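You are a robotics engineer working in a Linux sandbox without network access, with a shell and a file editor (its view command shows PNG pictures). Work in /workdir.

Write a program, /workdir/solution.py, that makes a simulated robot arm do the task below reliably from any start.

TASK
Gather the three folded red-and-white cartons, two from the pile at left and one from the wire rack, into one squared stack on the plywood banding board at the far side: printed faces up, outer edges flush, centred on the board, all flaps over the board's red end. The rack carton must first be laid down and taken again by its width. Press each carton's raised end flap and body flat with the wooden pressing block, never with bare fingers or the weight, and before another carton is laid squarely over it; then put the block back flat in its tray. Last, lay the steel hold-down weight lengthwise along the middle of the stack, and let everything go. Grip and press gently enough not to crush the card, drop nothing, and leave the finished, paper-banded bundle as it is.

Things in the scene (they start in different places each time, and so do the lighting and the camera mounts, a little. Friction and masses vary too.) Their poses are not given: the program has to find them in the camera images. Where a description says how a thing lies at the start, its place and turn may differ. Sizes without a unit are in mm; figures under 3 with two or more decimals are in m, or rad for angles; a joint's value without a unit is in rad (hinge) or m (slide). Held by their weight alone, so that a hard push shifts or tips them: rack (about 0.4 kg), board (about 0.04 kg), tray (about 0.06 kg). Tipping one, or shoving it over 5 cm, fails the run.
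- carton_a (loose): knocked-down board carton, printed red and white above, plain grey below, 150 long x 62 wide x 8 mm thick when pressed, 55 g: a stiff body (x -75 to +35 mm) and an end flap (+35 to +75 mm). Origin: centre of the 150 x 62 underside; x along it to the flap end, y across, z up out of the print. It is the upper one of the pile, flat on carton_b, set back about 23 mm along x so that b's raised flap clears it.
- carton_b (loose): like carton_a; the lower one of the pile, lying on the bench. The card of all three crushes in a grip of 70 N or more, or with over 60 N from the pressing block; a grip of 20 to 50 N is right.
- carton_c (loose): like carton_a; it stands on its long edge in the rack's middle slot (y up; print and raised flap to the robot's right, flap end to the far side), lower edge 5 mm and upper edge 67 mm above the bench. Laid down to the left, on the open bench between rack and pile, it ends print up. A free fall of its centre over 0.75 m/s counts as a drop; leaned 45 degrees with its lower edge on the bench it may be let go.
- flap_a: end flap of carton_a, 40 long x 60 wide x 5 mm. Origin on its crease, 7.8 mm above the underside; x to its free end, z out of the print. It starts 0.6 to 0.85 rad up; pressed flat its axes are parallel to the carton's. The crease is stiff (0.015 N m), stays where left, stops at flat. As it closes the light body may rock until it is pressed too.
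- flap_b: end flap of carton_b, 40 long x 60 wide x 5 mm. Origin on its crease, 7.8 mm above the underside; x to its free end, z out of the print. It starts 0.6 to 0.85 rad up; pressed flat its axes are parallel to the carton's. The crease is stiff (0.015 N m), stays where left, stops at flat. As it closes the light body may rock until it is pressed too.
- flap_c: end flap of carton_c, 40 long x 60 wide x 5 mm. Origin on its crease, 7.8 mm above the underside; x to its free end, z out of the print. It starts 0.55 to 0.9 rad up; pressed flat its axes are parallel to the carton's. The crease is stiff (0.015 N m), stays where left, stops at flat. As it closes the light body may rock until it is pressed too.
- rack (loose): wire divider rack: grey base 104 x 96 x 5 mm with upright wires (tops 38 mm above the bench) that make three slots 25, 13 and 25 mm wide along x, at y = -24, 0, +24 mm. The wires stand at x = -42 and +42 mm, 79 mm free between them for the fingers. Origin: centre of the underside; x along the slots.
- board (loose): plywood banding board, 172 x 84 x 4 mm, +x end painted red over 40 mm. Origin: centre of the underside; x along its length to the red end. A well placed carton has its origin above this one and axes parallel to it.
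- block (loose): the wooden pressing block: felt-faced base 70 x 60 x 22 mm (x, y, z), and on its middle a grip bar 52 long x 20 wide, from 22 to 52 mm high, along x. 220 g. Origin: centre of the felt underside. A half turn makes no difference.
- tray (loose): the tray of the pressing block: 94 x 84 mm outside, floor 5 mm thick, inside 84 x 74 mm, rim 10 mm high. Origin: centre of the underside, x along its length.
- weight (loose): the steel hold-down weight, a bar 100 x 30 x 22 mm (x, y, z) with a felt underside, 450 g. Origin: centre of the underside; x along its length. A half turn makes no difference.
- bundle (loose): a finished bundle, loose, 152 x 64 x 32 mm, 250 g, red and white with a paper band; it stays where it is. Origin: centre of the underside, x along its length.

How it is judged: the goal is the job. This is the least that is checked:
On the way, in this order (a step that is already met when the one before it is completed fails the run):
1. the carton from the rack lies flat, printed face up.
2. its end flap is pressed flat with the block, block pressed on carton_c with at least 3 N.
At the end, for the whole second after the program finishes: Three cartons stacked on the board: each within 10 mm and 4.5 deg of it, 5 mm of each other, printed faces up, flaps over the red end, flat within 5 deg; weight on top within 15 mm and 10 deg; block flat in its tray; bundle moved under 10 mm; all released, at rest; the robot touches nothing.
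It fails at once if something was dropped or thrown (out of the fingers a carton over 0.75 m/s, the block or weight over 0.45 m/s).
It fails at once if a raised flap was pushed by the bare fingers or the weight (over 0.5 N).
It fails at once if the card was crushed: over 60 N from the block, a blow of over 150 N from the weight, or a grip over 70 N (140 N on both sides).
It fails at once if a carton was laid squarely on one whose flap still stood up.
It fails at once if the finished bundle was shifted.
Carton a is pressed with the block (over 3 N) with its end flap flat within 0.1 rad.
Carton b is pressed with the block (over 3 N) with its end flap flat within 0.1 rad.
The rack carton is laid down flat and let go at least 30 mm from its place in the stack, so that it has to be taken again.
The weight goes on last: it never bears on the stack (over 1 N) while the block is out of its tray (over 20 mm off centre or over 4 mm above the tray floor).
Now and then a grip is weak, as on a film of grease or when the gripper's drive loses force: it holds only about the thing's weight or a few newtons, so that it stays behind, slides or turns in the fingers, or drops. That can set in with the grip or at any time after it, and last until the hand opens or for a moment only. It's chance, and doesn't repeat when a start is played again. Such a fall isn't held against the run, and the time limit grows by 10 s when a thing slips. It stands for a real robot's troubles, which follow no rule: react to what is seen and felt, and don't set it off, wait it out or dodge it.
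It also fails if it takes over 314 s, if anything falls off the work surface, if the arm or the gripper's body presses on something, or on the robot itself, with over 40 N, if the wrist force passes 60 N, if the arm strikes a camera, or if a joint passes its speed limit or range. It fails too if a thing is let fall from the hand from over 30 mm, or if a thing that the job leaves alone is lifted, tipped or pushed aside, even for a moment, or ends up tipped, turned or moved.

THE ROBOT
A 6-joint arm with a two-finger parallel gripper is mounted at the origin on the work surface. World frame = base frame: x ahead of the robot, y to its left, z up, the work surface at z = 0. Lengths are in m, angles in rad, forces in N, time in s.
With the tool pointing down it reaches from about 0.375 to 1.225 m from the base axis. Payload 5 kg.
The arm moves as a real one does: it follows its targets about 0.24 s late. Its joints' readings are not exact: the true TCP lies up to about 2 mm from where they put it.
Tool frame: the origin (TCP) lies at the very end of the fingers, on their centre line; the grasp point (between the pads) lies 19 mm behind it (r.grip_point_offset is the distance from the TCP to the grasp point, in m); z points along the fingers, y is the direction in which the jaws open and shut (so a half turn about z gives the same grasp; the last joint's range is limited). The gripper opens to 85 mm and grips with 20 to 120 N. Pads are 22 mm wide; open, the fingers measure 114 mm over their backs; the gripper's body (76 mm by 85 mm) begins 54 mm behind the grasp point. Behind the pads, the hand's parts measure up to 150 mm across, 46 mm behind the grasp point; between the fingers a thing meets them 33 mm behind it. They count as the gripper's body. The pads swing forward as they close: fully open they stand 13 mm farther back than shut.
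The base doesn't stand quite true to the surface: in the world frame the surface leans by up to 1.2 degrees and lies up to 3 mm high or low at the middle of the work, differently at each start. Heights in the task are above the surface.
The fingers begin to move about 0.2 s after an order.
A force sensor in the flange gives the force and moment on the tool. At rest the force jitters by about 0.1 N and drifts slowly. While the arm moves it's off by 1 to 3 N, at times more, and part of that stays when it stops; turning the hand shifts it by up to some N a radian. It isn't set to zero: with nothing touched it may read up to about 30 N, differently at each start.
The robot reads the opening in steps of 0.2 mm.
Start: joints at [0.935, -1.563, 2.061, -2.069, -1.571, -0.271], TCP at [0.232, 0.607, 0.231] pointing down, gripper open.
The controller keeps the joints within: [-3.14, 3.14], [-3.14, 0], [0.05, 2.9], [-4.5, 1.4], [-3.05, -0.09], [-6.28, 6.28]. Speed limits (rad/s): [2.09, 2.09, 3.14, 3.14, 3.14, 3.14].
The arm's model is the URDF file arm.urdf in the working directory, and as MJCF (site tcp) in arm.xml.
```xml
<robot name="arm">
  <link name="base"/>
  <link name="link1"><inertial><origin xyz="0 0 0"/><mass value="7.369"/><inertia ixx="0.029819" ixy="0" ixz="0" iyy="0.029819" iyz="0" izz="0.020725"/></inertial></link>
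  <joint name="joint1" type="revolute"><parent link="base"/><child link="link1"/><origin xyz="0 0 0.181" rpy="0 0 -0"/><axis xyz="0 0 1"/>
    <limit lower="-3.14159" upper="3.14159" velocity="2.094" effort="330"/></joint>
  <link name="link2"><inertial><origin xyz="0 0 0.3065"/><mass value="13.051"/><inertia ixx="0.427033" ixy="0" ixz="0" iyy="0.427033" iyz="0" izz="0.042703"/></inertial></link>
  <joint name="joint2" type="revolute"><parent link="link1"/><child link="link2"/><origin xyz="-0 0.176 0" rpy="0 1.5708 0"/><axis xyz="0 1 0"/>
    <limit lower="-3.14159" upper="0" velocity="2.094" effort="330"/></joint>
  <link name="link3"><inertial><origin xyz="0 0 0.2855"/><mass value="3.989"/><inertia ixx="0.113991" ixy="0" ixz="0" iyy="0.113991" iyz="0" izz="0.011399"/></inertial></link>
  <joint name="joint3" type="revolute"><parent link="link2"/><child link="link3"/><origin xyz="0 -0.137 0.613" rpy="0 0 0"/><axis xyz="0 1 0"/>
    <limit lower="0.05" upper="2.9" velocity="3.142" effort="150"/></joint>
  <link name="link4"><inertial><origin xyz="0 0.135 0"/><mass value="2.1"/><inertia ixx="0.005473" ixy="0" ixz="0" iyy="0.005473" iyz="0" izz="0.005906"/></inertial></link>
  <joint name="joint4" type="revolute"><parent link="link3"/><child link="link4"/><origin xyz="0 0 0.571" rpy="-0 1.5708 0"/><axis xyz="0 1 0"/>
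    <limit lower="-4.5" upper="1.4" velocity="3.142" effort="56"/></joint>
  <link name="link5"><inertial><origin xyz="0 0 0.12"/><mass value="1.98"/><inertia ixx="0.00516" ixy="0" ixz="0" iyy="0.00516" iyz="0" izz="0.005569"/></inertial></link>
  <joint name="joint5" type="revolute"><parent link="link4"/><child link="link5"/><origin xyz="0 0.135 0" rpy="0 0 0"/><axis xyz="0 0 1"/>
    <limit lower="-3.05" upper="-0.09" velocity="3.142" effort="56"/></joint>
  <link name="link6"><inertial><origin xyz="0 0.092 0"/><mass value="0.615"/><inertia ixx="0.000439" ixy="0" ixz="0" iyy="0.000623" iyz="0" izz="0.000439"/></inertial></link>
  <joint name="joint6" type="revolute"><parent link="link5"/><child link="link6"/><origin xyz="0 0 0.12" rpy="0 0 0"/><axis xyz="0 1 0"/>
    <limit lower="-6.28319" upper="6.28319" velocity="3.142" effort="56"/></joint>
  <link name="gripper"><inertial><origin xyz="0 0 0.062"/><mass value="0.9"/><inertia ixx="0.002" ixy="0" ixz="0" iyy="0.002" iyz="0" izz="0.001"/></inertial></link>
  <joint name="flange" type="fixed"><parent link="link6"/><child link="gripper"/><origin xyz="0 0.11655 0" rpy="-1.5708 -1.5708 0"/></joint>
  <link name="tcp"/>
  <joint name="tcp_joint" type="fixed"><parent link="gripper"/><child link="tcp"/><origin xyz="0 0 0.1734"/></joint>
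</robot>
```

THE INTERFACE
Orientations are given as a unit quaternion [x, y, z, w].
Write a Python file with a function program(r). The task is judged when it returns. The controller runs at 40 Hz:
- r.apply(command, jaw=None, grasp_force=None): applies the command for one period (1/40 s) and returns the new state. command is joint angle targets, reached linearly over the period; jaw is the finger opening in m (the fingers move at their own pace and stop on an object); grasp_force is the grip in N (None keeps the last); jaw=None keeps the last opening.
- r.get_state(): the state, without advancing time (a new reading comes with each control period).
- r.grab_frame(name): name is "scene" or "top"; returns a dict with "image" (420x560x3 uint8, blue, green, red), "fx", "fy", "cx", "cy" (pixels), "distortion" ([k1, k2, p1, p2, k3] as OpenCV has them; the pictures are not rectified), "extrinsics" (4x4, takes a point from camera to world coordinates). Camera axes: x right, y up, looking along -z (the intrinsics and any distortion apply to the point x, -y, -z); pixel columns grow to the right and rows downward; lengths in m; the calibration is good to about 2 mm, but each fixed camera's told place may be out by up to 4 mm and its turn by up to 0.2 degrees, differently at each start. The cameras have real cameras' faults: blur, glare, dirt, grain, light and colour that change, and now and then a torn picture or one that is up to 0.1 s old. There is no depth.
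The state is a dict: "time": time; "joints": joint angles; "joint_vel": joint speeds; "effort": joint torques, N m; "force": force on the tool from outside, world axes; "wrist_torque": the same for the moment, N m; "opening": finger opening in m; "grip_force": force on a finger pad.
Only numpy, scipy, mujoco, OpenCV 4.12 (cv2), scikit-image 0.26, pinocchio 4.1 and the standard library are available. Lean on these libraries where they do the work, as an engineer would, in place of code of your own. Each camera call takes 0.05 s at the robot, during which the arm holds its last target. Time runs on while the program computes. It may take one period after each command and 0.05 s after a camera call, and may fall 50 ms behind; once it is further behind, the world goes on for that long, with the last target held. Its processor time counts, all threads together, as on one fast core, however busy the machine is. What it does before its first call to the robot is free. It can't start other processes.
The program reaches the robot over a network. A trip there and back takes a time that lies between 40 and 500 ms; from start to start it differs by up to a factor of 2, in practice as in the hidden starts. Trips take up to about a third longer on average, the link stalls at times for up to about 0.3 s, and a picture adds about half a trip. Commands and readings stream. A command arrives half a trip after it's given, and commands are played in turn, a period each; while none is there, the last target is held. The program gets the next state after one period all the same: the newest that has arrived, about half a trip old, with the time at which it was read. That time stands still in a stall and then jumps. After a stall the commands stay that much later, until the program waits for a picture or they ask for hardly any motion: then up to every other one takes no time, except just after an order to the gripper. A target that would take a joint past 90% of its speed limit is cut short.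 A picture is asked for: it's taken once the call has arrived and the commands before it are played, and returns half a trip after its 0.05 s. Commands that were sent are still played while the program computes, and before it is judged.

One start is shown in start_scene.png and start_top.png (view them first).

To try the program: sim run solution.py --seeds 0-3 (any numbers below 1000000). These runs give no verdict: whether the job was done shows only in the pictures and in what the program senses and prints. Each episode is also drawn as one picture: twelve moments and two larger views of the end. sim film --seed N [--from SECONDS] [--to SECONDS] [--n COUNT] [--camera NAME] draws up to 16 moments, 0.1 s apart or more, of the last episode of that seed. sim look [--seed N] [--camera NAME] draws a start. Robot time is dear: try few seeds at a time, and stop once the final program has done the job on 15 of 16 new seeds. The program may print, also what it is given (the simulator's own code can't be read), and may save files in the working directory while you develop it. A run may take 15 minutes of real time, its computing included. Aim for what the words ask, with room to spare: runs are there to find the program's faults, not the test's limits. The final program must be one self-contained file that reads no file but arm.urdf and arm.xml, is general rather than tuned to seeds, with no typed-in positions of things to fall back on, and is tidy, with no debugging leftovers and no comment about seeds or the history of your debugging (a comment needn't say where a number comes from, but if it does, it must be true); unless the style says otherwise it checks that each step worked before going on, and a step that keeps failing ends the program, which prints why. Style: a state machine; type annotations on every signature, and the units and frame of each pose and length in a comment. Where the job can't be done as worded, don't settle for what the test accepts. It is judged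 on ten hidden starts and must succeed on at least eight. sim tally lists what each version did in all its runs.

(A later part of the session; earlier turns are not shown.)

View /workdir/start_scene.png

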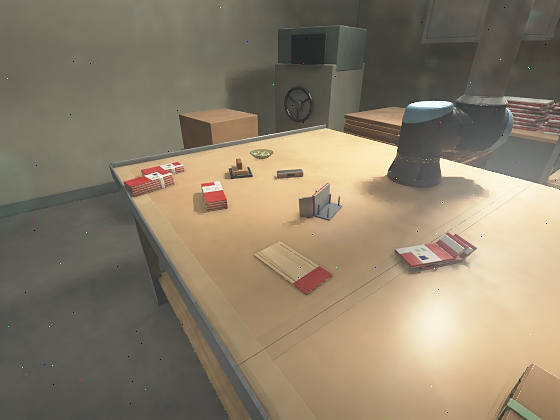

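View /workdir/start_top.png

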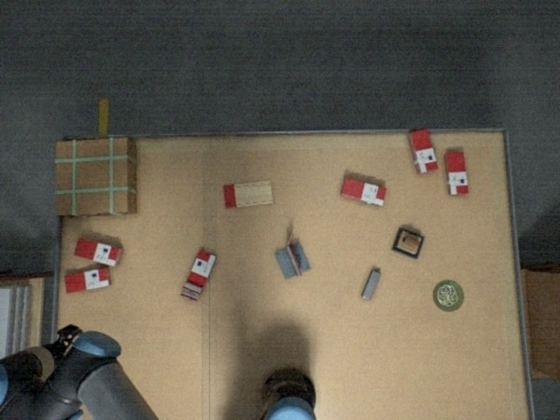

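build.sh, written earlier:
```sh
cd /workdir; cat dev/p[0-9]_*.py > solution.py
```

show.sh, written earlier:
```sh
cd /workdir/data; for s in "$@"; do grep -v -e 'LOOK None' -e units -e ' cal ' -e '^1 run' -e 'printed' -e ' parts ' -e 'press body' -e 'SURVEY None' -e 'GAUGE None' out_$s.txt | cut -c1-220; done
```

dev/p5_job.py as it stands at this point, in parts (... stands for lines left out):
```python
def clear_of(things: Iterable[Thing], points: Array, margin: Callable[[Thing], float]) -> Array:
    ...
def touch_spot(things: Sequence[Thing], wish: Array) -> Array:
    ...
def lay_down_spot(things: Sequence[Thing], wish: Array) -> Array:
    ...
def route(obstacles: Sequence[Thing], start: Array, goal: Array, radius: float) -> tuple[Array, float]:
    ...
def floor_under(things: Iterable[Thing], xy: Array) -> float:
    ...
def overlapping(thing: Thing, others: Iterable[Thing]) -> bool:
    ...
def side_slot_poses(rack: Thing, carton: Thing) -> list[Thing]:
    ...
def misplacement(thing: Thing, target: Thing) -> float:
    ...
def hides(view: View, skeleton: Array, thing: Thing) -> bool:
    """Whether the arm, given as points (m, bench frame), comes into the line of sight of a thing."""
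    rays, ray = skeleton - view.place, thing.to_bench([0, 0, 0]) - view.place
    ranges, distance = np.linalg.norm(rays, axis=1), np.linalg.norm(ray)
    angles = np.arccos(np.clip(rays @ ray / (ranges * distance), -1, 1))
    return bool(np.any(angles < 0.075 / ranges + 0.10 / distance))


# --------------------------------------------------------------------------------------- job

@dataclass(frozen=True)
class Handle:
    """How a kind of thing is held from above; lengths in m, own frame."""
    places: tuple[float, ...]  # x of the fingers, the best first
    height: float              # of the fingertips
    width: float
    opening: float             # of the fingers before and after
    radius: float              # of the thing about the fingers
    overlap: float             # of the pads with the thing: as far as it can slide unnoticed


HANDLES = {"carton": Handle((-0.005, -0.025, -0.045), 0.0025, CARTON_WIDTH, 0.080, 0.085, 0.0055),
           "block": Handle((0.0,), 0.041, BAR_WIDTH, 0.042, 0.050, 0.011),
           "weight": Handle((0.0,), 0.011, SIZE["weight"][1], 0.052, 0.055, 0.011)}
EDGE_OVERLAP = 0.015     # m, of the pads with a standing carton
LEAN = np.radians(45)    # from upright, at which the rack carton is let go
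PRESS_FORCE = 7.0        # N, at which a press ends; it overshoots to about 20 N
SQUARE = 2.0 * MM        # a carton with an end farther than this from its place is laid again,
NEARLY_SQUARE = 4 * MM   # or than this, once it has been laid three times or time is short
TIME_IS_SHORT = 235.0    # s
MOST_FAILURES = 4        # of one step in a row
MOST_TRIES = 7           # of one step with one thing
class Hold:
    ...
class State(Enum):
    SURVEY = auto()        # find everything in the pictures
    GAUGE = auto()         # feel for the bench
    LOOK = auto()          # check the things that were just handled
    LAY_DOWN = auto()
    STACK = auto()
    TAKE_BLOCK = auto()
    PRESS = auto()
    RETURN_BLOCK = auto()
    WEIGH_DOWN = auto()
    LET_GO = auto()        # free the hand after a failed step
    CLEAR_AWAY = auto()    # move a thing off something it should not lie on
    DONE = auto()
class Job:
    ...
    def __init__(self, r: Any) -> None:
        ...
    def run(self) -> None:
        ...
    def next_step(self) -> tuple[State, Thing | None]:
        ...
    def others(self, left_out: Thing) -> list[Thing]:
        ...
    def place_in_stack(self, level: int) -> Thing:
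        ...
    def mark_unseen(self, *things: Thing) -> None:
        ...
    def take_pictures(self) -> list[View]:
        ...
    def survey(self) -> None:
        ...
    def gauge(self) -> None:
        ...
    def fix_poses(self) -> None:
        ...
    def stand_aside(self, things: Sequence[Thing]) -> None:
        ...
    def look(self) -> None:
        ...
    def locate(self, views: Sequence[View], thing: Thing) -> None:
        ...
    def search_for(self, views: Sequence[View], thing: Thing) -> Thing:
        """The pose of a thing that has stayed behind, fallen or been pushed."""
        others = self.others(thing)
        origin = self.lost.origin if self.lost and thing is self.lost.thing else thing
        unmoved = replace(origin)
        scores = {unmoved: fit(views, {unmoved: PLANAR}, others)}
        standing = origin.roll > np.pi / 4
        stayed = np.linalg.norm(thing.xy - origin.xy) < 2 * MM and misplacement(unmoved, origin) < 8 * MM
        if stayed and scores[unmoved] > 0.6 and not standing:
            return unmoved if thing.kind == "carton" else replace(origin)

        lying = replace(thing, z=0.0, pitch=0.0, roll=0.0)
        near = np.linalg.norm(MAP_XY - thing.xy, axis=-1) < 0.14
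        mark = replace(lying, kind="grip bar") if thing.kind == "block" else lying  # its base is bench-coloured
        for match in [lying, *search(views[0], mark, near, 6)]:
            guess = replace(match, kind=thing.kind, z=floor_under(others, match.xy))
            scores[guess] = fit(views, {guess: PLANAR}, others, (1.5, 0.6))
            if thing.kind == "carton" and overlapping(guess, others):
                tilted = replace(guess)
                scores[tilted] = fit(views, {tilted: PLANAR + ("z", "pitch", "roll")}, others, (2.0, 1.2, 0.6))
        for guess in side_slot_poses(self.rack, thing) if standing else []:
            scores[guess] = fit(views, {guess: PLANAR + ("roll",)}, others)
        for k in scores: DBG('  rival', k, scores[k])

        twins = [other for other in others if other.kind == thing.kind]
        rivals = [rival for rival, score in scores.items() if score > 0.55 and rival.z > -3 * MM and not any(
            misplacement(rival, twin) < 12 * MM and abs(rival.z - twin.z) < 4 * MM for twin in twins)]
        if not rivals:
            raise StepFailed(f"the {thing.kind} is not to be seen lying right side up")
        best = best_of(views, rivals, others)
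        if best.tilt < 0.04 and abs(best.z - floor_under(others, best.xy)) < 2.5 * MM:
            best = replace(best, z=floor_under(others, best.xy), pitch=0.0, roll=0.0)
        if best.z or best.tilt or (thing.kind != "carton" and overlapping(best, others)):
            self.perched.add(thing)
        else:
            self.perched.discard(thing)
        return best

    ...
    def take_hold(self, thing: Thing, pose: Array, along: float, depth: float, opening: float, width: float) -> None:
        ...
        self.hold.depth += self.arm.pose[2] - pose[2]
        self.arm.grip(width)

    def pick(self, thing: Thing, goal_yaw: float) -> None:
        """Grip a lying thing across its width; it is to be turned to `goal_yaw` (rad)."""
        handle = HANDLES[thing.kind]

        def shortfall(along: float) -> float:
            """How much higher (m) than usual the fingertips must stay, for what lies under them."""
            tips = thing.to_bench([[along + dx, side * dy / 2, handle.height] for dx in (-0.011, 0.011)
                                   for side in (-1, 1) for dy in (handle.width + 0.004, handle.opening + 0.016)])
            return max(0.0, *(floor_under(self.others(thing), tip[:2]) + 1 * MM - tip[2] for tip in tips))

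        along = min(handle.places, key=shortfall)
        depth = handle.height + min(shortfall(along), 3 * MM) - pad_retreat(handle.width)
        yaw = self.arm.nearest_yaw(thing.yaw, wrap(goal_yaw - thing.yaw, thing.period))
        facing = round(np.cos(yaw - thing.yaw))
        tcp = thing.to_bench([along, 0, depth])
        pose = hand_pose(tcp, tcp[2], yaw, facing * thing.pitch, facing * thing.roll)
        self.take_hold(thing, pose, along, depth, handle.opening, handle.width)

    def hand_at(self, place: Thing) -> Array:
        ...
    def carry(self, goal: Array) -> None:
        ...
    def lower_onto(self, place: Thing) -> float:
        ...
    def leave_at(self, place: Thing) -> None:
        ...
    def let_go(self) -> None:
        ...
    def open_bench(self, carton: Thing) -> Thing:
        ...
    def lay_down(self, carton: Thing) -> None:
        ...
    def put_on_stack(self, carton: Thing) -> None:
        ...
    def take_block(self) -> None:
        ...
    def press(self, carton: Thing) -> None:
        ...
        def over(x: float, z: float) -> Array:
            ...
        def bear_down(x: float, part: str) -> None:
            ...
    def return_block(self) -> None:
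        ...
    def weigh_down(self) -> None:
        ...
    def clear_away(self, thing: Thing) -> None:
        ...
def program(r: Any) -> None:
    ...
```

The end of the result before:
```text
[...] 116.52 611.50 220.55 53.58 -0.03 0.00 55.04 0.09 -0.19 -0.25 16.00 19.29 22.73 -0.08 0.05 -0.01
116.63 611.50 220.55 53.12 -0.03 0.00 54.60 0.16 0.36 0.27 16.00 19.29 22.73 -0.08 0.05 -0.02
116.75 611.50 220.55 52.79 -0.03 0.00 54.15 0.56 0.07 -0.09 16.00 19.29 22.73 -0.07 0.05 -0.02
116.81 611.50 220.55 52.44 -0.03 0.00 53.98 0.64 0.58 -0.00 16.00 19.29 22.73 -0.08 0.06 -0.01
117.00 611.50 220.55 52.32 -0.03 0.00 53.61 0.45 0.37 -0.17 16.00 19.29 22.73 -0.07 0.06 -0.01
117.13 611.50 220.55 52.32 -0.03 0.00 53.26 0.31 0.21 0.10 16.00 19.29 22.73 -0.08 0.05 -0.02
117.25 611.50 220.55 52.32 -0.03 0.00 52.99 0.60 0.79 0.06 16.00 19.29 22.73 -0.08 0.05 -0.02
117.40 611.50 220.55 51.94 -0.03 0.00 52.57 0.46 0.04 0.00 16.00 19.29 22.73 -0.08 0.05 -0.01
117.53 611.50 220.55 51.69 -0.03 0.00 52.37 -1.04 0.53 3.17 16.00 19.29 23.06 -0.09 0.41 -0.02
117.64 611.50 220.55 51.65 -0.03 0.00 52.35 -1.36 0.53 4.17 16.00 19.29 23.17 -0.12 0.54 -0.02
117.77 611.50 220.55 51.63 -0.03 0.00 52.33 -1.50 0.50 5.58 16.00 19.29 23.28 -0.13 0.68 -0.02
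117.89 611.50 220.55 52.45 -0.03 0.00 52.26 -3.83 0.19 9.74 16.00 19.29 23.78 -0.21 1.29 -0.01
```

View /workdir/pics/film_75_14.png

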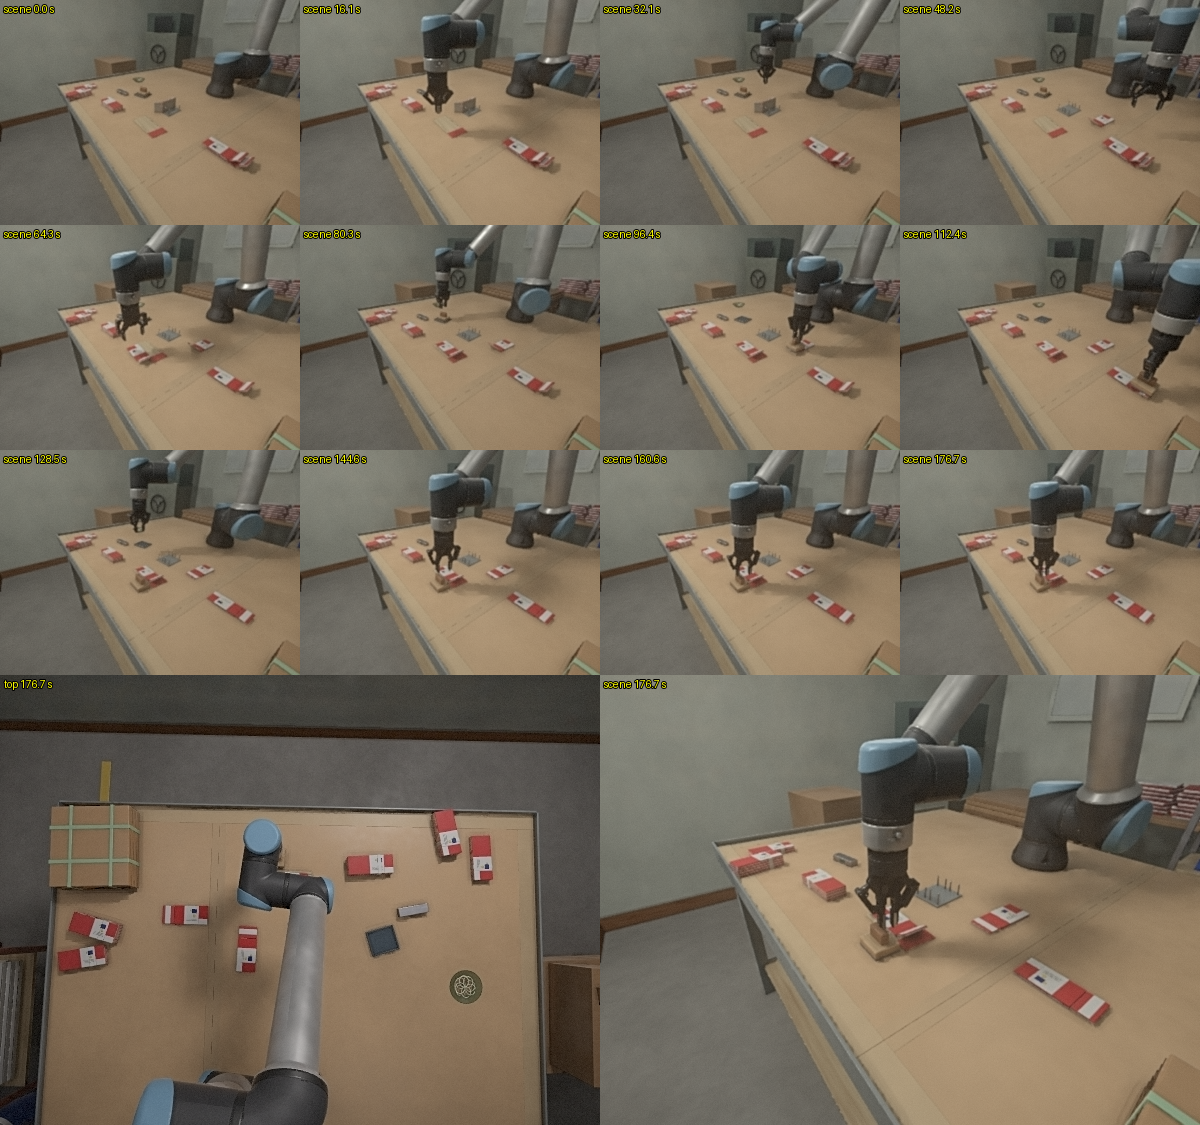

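```bash
cd /workdir/dev; cat t6.py pics.py; sh show.sh 14 | grep rival | sed -n 1,40p | tail -22
```

```text
from pics import *
import solution
solution.DBG=lambda *a: print('   ',a[1].xy*1e3,round(a[1].z*1e3),round(np.degrees(a[1].yaw)),round(a[2],2))
for s,xy in ((11,(.42,-.2)),(14,(.70,.10))):
  P=readpics(s); Q=[p for p in P if p[3][0].kind=='block']
  for p in Q[:2]:
    J=Job.__new__(Job); J.things=P[0][3]; J.rack=J.things[4]; c=J.things[6+1]; J.perched=set(); J.things=[replace(t) for t in J.things]; c=J.things[7]
    if s==14: J.things[3].take_pose(Thing('carton',.666,.0422,.004,np.radians(87.8),flap=.6))
    J.things[5].take_pose(Thing('carton',.43,.17,0,0))
    J.lost=Hold(c,replace(c),None,0,0); c.x,c.y=xy; t0=time.time()
    b=J.search_for(p[2],c); print(s,b,time.time()-t0)
from util import *
def readpics(s):
    f=open(f'/workdir/data/pics_{s}.pkl','rb'); o=[]
    while True:
        try: t,n,V,T=pickle.load(f)
        except EOFError: return o
        o.append((t,n,[View(**{**v,'image':v['image'].astype(np.float32)}) for v in V],[Thing(**x) for x in T]))
    58.5   rival carton(723.8 46.8 4.0 y84.5 p0.0 r0.0 f0.62) 0.96
    58.5   rival carton(722.7 45.6 2.5 y84.2 p1.0 r5.2 f0.62) 0.97
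    58.5   rival carton(722.1 44.6 0.0 y85.0 p0.0 r0.0 f0.62) 0.93
    58.5   rival carton(722.7 45.6 2.5 y84.2 p1.0 r5.2 f0.62) 0.97
    58.5   rival carton(657.0 132.9 0.0 y-89.2 p0.0 r0.0 f0.62) 0.40
    58.5   rival carton(654.5 130.1 -9.9 y-90.4 p17.2 r-2.2 f0.62) 0.20
    58.5   rival carton(715.8 0.7 4.0 y-38.6 p0.0 r0.0 f0.62) 0.47
    58.5   rival carton(719.2 3.2 3.0 y-64.1 p-2.4 r13.2 f0.62) 0.40
    58.5   rival carton(727.4 93.2 0.0 y-88.4 p0.0 r0.0 f0.62) 0.42
    58.5   rival carton(727.5 93.5 -1.4 y-91.3 p6.8 r0.7 f0.62) 0.45
    58.5   rival carton(662.0 91.1 4.0 y87.8 p0.0 r0.0 f0.62) 0.57
    58.5   rival carton(657.2 75.8 -22.0 y100.2 p-15.4 r10.2 f0.62) 0.76
    58.5   rival carton(742.6 -5.7 0.0 y-129.8 p0.0 r0.0 f0.62) 0.47
    58.5   rival carton(715.5 7.2 -5.2 y-100.1 p11.1 r-6.8 f0.62) 0.53
    126.0   rival block(441.9 -289.7 5.0 y126.3 p0.0 r0.0 f0.00) 0.42
    126.0   rival block(726.5 86.3 4.0 y85.4 p0.0 r0.0 f0.00) 0.54
    126.0   rival block(665.4 -21.7 12.0 y5.7 p0.0 r0.0 f0.00) 0.40
    126.0   rival block(649.4 61.1 12.0 y2.2 p0.0 r0.0 f0.00) 0.40
    126.0   rival block(645.0 111.7 4.0 y5.5 p0.0 r0.0 f0.00) 0.58
    126.0   rival block(729.7 87.5 0.0 y77.2 p0.0 r0.0 f0.00) 0.64
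    126.0   rival block(713.8 123.8 4.0 y-4.8 p0.0 r0.0 f0.00) 0.63
    126.0   rival block(631.4 18.7 0.0 y96.5 p0.0 r0.0 f0.00) 0.44
```

```bash
cd /workdir/dev; cat > t7.py <<'E'
from pics import *
P=readpics(14); Q=[p for p in P if p[3][0].kind=='block']
p=Q[0]; V=p[2]; b=p[3][0]
others=[replace(t) for t in P[0][3][:1]]+[p[3][3]]
cv2.imwrite('/workdir/pics/z.png',np.hstack([crop(v,[b],70,7,True) for v in V]+[crop(v,[b],70,7,False) for v in V][:0]))
for x in (.73,.737,.745,.752):
  for yaw in (70,85,100):
    g=Thing('block',x,.087,0,np.radians(yaw)); s=fit(V,{g:PLANAR},others,(1.5,.6)); print(x,yaw,g.xy*1e3,np.degrees(g.yaw),s,[round(fit([v],{g:()},others,(.6,)),2) for v in V])
E
python t7.py; grep -n "def crop" -A14 util.py
```

View /workdir/pics/z.png

```text
0.73 70 [729.92  87.33] 76.88991210803148 0.6364672095278538 [0.83, 0.43]
0.73 85 [729.38  87.66] 77.69967668432732 0.6314261200046057 [0.83, 0.41]
0.73 100 [729.1   87.86] 78.35366769537421 0.6269618143280445 [0.83, 0.4]
0.737 70 [731.59  87.01] 75.65373071186752 0.6733422238541411 [0.84, 0.49]
0.737 85 [731.22  87.09] 75.80186905195225 0.6689644483966886 [0.84, 0.48]
0.737 100 [744.26  85.94] 85.7820582136286 0.7565431782175829 [0.81, 0.7]
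0.745 70 [744.29  85.93] 85.75261978782245 0.7566844054795241 [0.81, 0.7]
0.745 85 [744.34  85.96] 85.78254311951271 0.754583976226248 [0.81, 0.7]
0.745 100 [744.39  85.99] 85.76554816521198 0.7575398480868256 [0.81, 0.7]
0.752 70 [744.35  85.9 ] 85.75277761509149 0.7535008637040594 [0.81, 0.7]
0.752 85 [744.35  85.94] 85.75725320144619 0.7545553038474677 [0.81, 0.7]
0.752 100 [744.37  85.95] 85.7537078677855 0.7586005129091185 [0.81, 0.7]
12:def crop(v,things,size=45,k=5,lines=True):
13-    c=v.project(things[0].corners()).mean(0).round().astype(int)-size
14-    im=cv2.getRectSubPix(np.clip(v.image,0,255).astype(np.uint8),(2*size+1,2*size+1),tuple(map(float,c+size)))
15-    im=cv2.resize(im,None,fx=k,fy=k,interpolation=cv2.INTER_CUBIC)
16-    for t in things if lines else []:
17-        for q in v.project(t.to_bench(mesh(t.kind,t.flap)[0])):
18-            if cv2.contourArea(q.astype(np.float32),True)<0:
19-                cv2.polylines(im,[(((q-c+.5)*k-.5)*16).astype(np.int32)],True,(0,255,0),1,cv2.LINE_AA,4)
20-    return im
```

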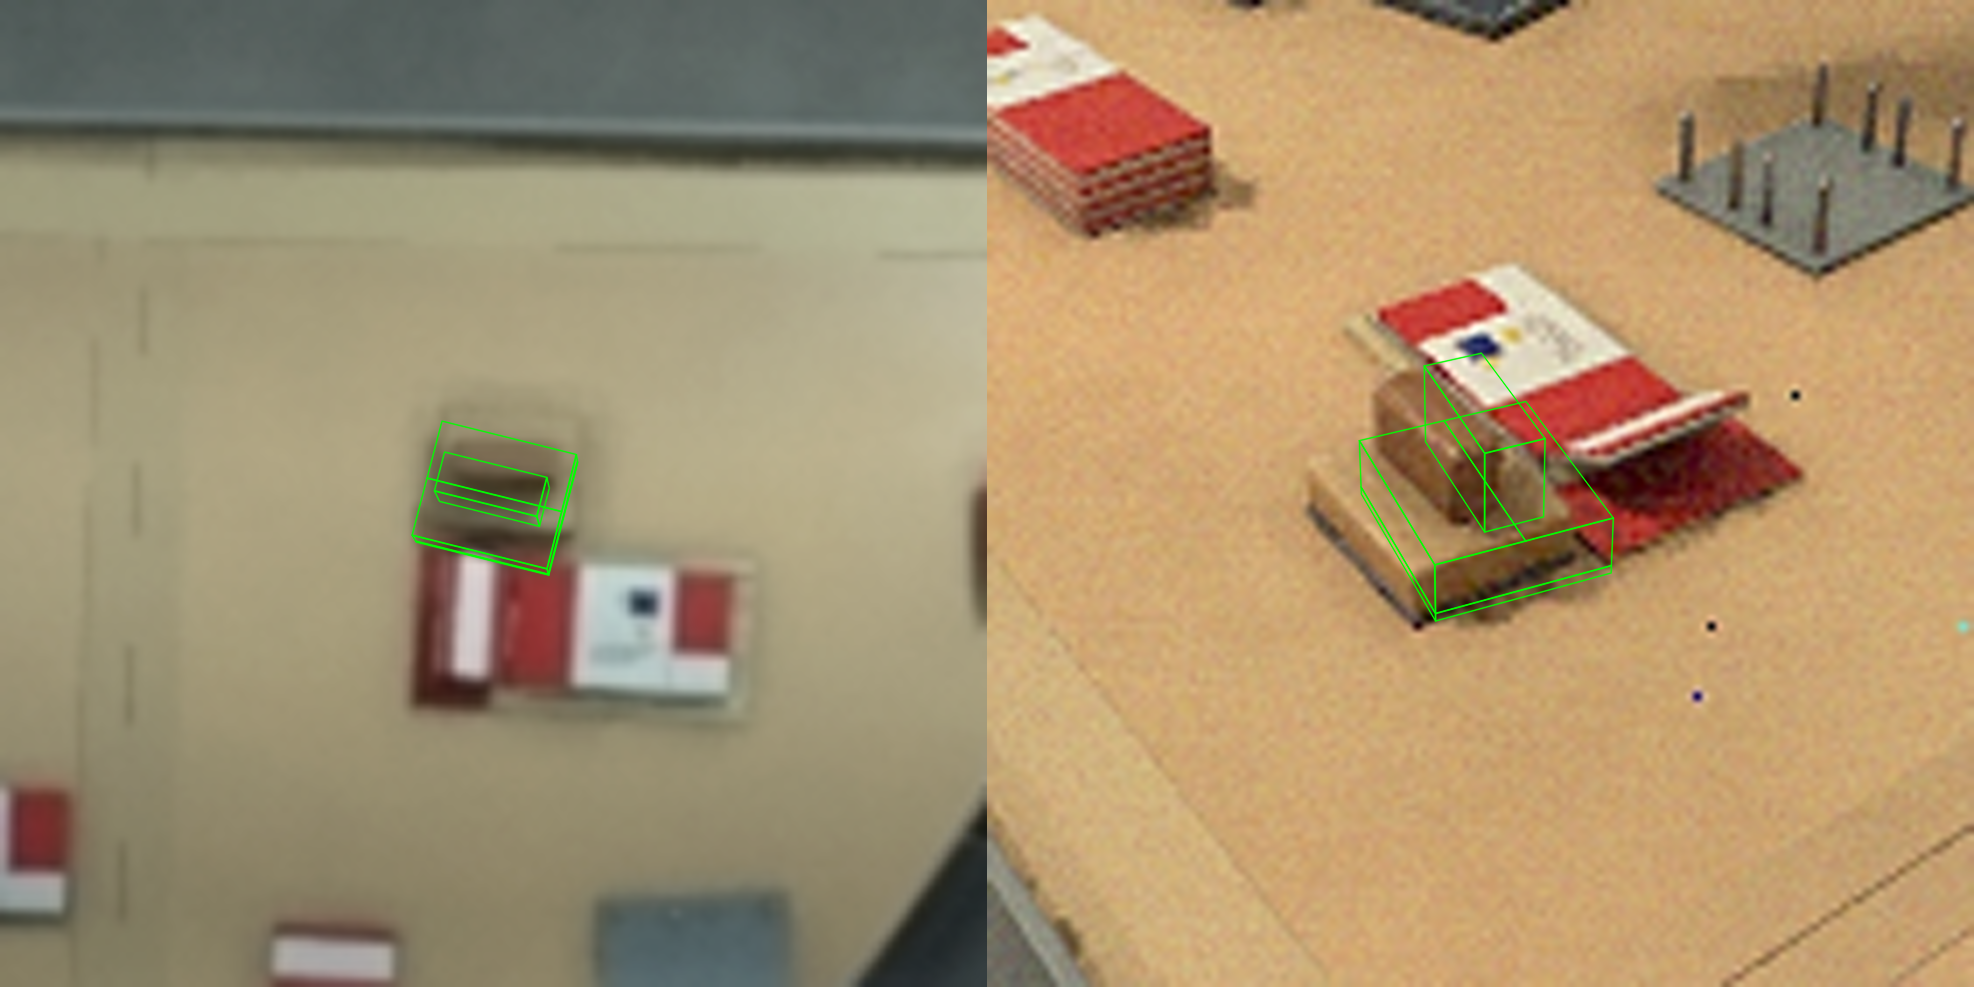

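```bash
cd /workdir/dev; python - <<'E'
p='p5_job.py'; s=open(p).read()
s=s.replace('''        for guess in side_slot_poses(self.rack, thing) if standing else []:
''','''        if thing.kind != "carton":  # a plain thing is easily confused with its own shadow
            likeliest = max(scores, key=scores.get)
            for dx, dy in 0.014 * np.array([[1, 0], [-1, 0], [0, 1], [0, -1]]):
                guess = replace(likeliest, x=likeliest.x + dx, y=likeliest.y + dy)
                scores[guess] = fit(views, {guess: PLANAR}, others, (1.5, 0.6))
        for guess in side_slot_poses(self.rack, thing) if standing else []:
''')
s=s.replace('Handle((0.0,), 0.041, BAR_WIDTH, 0.042,','Handle((0.0,), 0.041, BAR_WIDTH, 0.060,')
s=s.replace('''        def shortfall(along: float) -> float:
''','''        def shortfall(along: float, opening: float) -> float:
''')
s=s.replace("for dy in (handle.width + 0.004, handle.opening + 0.016)])","for dy in (handle.width + 0.004, opening + 0.016)])")
s=s.replace('''        along = min(handle.places, key=shortfall)
        depth = handle.height + min(shortfall(along), 3 * MM) - pad_retreat(handle.width)
''','''        ways = [(along, opening) for opening in (handle.opening, handle.width + 7 * MM) for along in handle.places]
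        along, opening = min(ways, key=lambda way: shortfall(*way))
        depth = handle.height + min(shortfall(along, opening), 3 * MM) - pad_retreat(handle.width)
''')
s=s.replace("self.take_hold(thing, pose, along, depth, handle.opening, handle.width)","self.take_hold(thing, pose, along, depth, opening, handle.width)")
open(p,'w').write(s)
E
sh build.sh; python t6.py
```

```text
    [ 398.17 -184.35] 5 101 0.1
    [ 415.84 -189.21] 10 102 0.12
    [ 519.7  -258.05] 0 59 -0.15
    [ 492.43 -259.46] 0 76 0.34
    [ 538.53 -247.21] 0 80 0.07
    [ 511.17 -275.78] 0 61 0.74
    [509.88 -58.37] 0 139 0.61
    [ 498.76 -194.56] 0 67 0.45
    [ 519.23 -252.73] 0 58 -0.15
    [ 515.92 -259.65] 0 58 -0.12
    [ 518.84 -253.41] 0 58 -0.12
    [ 518.62 -263.49] 0 61 0.73
11 Thing(kind='block', x=np.float64(0.5111678743551865), y=np.float64(-0.2757806289403214), z=0.0, yaw=np.float64(1.0581661960417994), pitch=0.0, roll=0.0, flap=0.0) 1.2402722835540771
    [ 401.12 -191.57] 5 107 0.83
    [ 401.49 -190.84] 10 107 0.81
    [ 496.   -242.34] 0 77 0.42
    [ 401.48 -190.83] 10 107 0.81
    [ 544.78 -242.34] 0 60 0.41
    [ 544.88 -213.98] 0 134 0.24
    [ 408.14 -237.21] 0 20 0.46
    [385.91 -74.12] 0 93 0.27
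    [ 401.14 -191.6 ] 5 107 0.83
    [ 401.14 -191.6 ] 5 107 0.83
    [ 401.14 -191.59] 5 107 0.84
    [ 401.14 -191.6 ] 5 107 0.83
11 Thing(kind='block', x=np.float64(0.40113503829594155), y=np.float64(-0.1915966313574868), z=np.float64(0.005), yaw=np.float64(1.8746496205801608), pitch=0.0, roll=0.0, flap=0.0) 0.9368975162506104
    [ 441.88 -289.74] 5 126 0.42
    [726.4   88.09] 4 87 0.54
    [665.53 -21.63] 12 6 0.4
    [649.45  61.02] 12 2 0.4
    [644.99 111.68] 4 6 0.58
    [729.73  87.46] 0 77 0.64
    [713.91 123.78] 4 -5 0.63
    [631.52  18.73] 0 97 0.44
    [744.28  85.93] 0 86 0.76
    [729.05  87.88] 0 78 0.63
    [729.51  87.8 ] 0 77 0.64
    [731.32  86.73] 0 76 0.67
14 Thing(kind='block', x=np.float64(0.7442836637666477), y=np.float64(0.08593057209619627), z=0.0, yaw=np.float64(1.4967985755983304), pitch=0.0, roll=0.0, flap=0.0) 1.8100545406341553
    [ 470.21 -285.93] 5 142 0.16
    [727.43  88.65] 4 87 0.55
    [665.19 -21.43] 12 6 0.39
    [650.18  60.93] 12 2 0.41
    [644.82 111.33] 4 9 0.57
    [734.16  87.3 ] 0 75 0.69
    [717.01 121.31] 4 -4 0.64
    [632.27  16.73] 0 106 0.42
    [744.87  85.68] 0 85 0.76
    [732.14  87.8 ] 0 75 0.66
    [733.81  87.46] 0 75 0.69
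    [741.91  85.77] 0 82 0.76
14 Thing(kind='block', x=np.float64(0.7448686556393462), y=np.float64(0.08568433113580112), z=0.0, yaw=np.float64(1.4823271568196152), pitch=0.0, roll=0.0, flap=0.0) 1.8434553146362305
```

```bash
cd /workdir/dev; mkdir -p old; cp p?_*.py wrap.py old/; python - <<'E'
import re,glob
for p in sorted(glob.glob('p[0-9]_*.py')):
    s=open(p).read()
    s=re.sub(r'\ndef DBG\(\*a\): pass\n','\n',s)
    s=re.sub(r'^ *(for k in scores: )?DBG\(.*\n','',s,flags=re.M)
    open(p,'w').write(s)
E
sh build.sh; cd ..; grep -n DBG solution.py; awk 'length>120{print FILENAME": "NR": "length": "$0}' solution.py; python -m pyflakes solution.py; python -m pycodestyle --max-line-length=120 solution.py; python - <<'E'
import ast
t=ast.parse(open('solution.py').read())
names=[n.id for n in ast.walk(t) if isinstance(n,ast.Name) and isinstance(n.ctx,ast.Load)]+[n.attr for n in ast.walk(t) if isinstance(n,ast.Attribute) and isinstance(n.ctx,ast.Load)]
for n in ast.walk(t):
    if isinstance(n,ast.FunctionDef):
        if n.returns is None or any(a.annotation is None and a.arg!='self' for a in n.args.args+n.args.kwonlyargs+[x for x in (n.args.vararg,n.args.kwarg) if x]): print('annot',n.name)
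        if not ast.get_docstring(n): print('nodoc',n.name,ast.unparse(n.args))
        if n.name not in names: print('unused',n.name)
    if isinstance(n,(ast.Import,ast.ImportFrom)):
        for a in n.names:
            if (a.asname or a.name) not in names: print('imp',a.name)
    if isinstance(n,ast.Name) and isinstance(n.ctx,ast.Store) and n.id not in names and n.id!='_': print('var',n.id)
    if isinstance(n,ast.Attribute) and isinstance(n.ctx,ast.Store) and n.attr not in names: print('attr',n.attr)
E
```

```text
solution.py: 368: 122:         drawing = self.shares[:-3].T @ (self.expected[:-3] * brightness[:, None]) + self.shares[-3:].T @ self.colours[-3:]
solution.py: 374: 124:         seen, drawn = ((f - np.average(f, 0, np.maximum(1 - beside, 0.01))) * np.sqrt(np.maximum(1 - beside, 0.01))[:, None]
solution.py: 865: 122:             self.jaw = opening if abs(opening - self.jaw) < stride else self.jaw + np.copysign(stride, opening - self.jaw)
solution.py:13:1: 'dataclasses.field' imported but unused
imp annotations
imp field
nodoc program r: Any
unused program
nodoc xy self
nodoc tilt self
nodoc take_pose self, other: Thing
nodoc part kind: str, offset: Sequence[float], **pose: float
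unused __init__
nodoc overlaps self, thing: Thing
nodoc __init__ self
unused __init__
nodoc to_world self, point: Array
nodoc to_bench self, point: Array
nodoc views self
nodoc solve self
nodoc detail image: Array
nodoc __init__ self, r: Any, calibration: Calibration
unused __init__
nodoc step self, pose: Array
nodoc pause self, duration: float
nodoc settle self, within: float=0.3 * MM
nodoc ramp_jaw self, opening: float
nodoc __init__ self, r: Any
unused __init__
nodoc run self
nodoc others self, left_out: Thing
nodoc mark_unseen self, *things: Thing
nodoc take_pictures self
nodoc survey self
nodoc take_block self
nodoc weigh_down self
nodoc residuals unknowns: Array
nodoc bear_down x: float, part: str
python3.13: No module named pycodestyle
```

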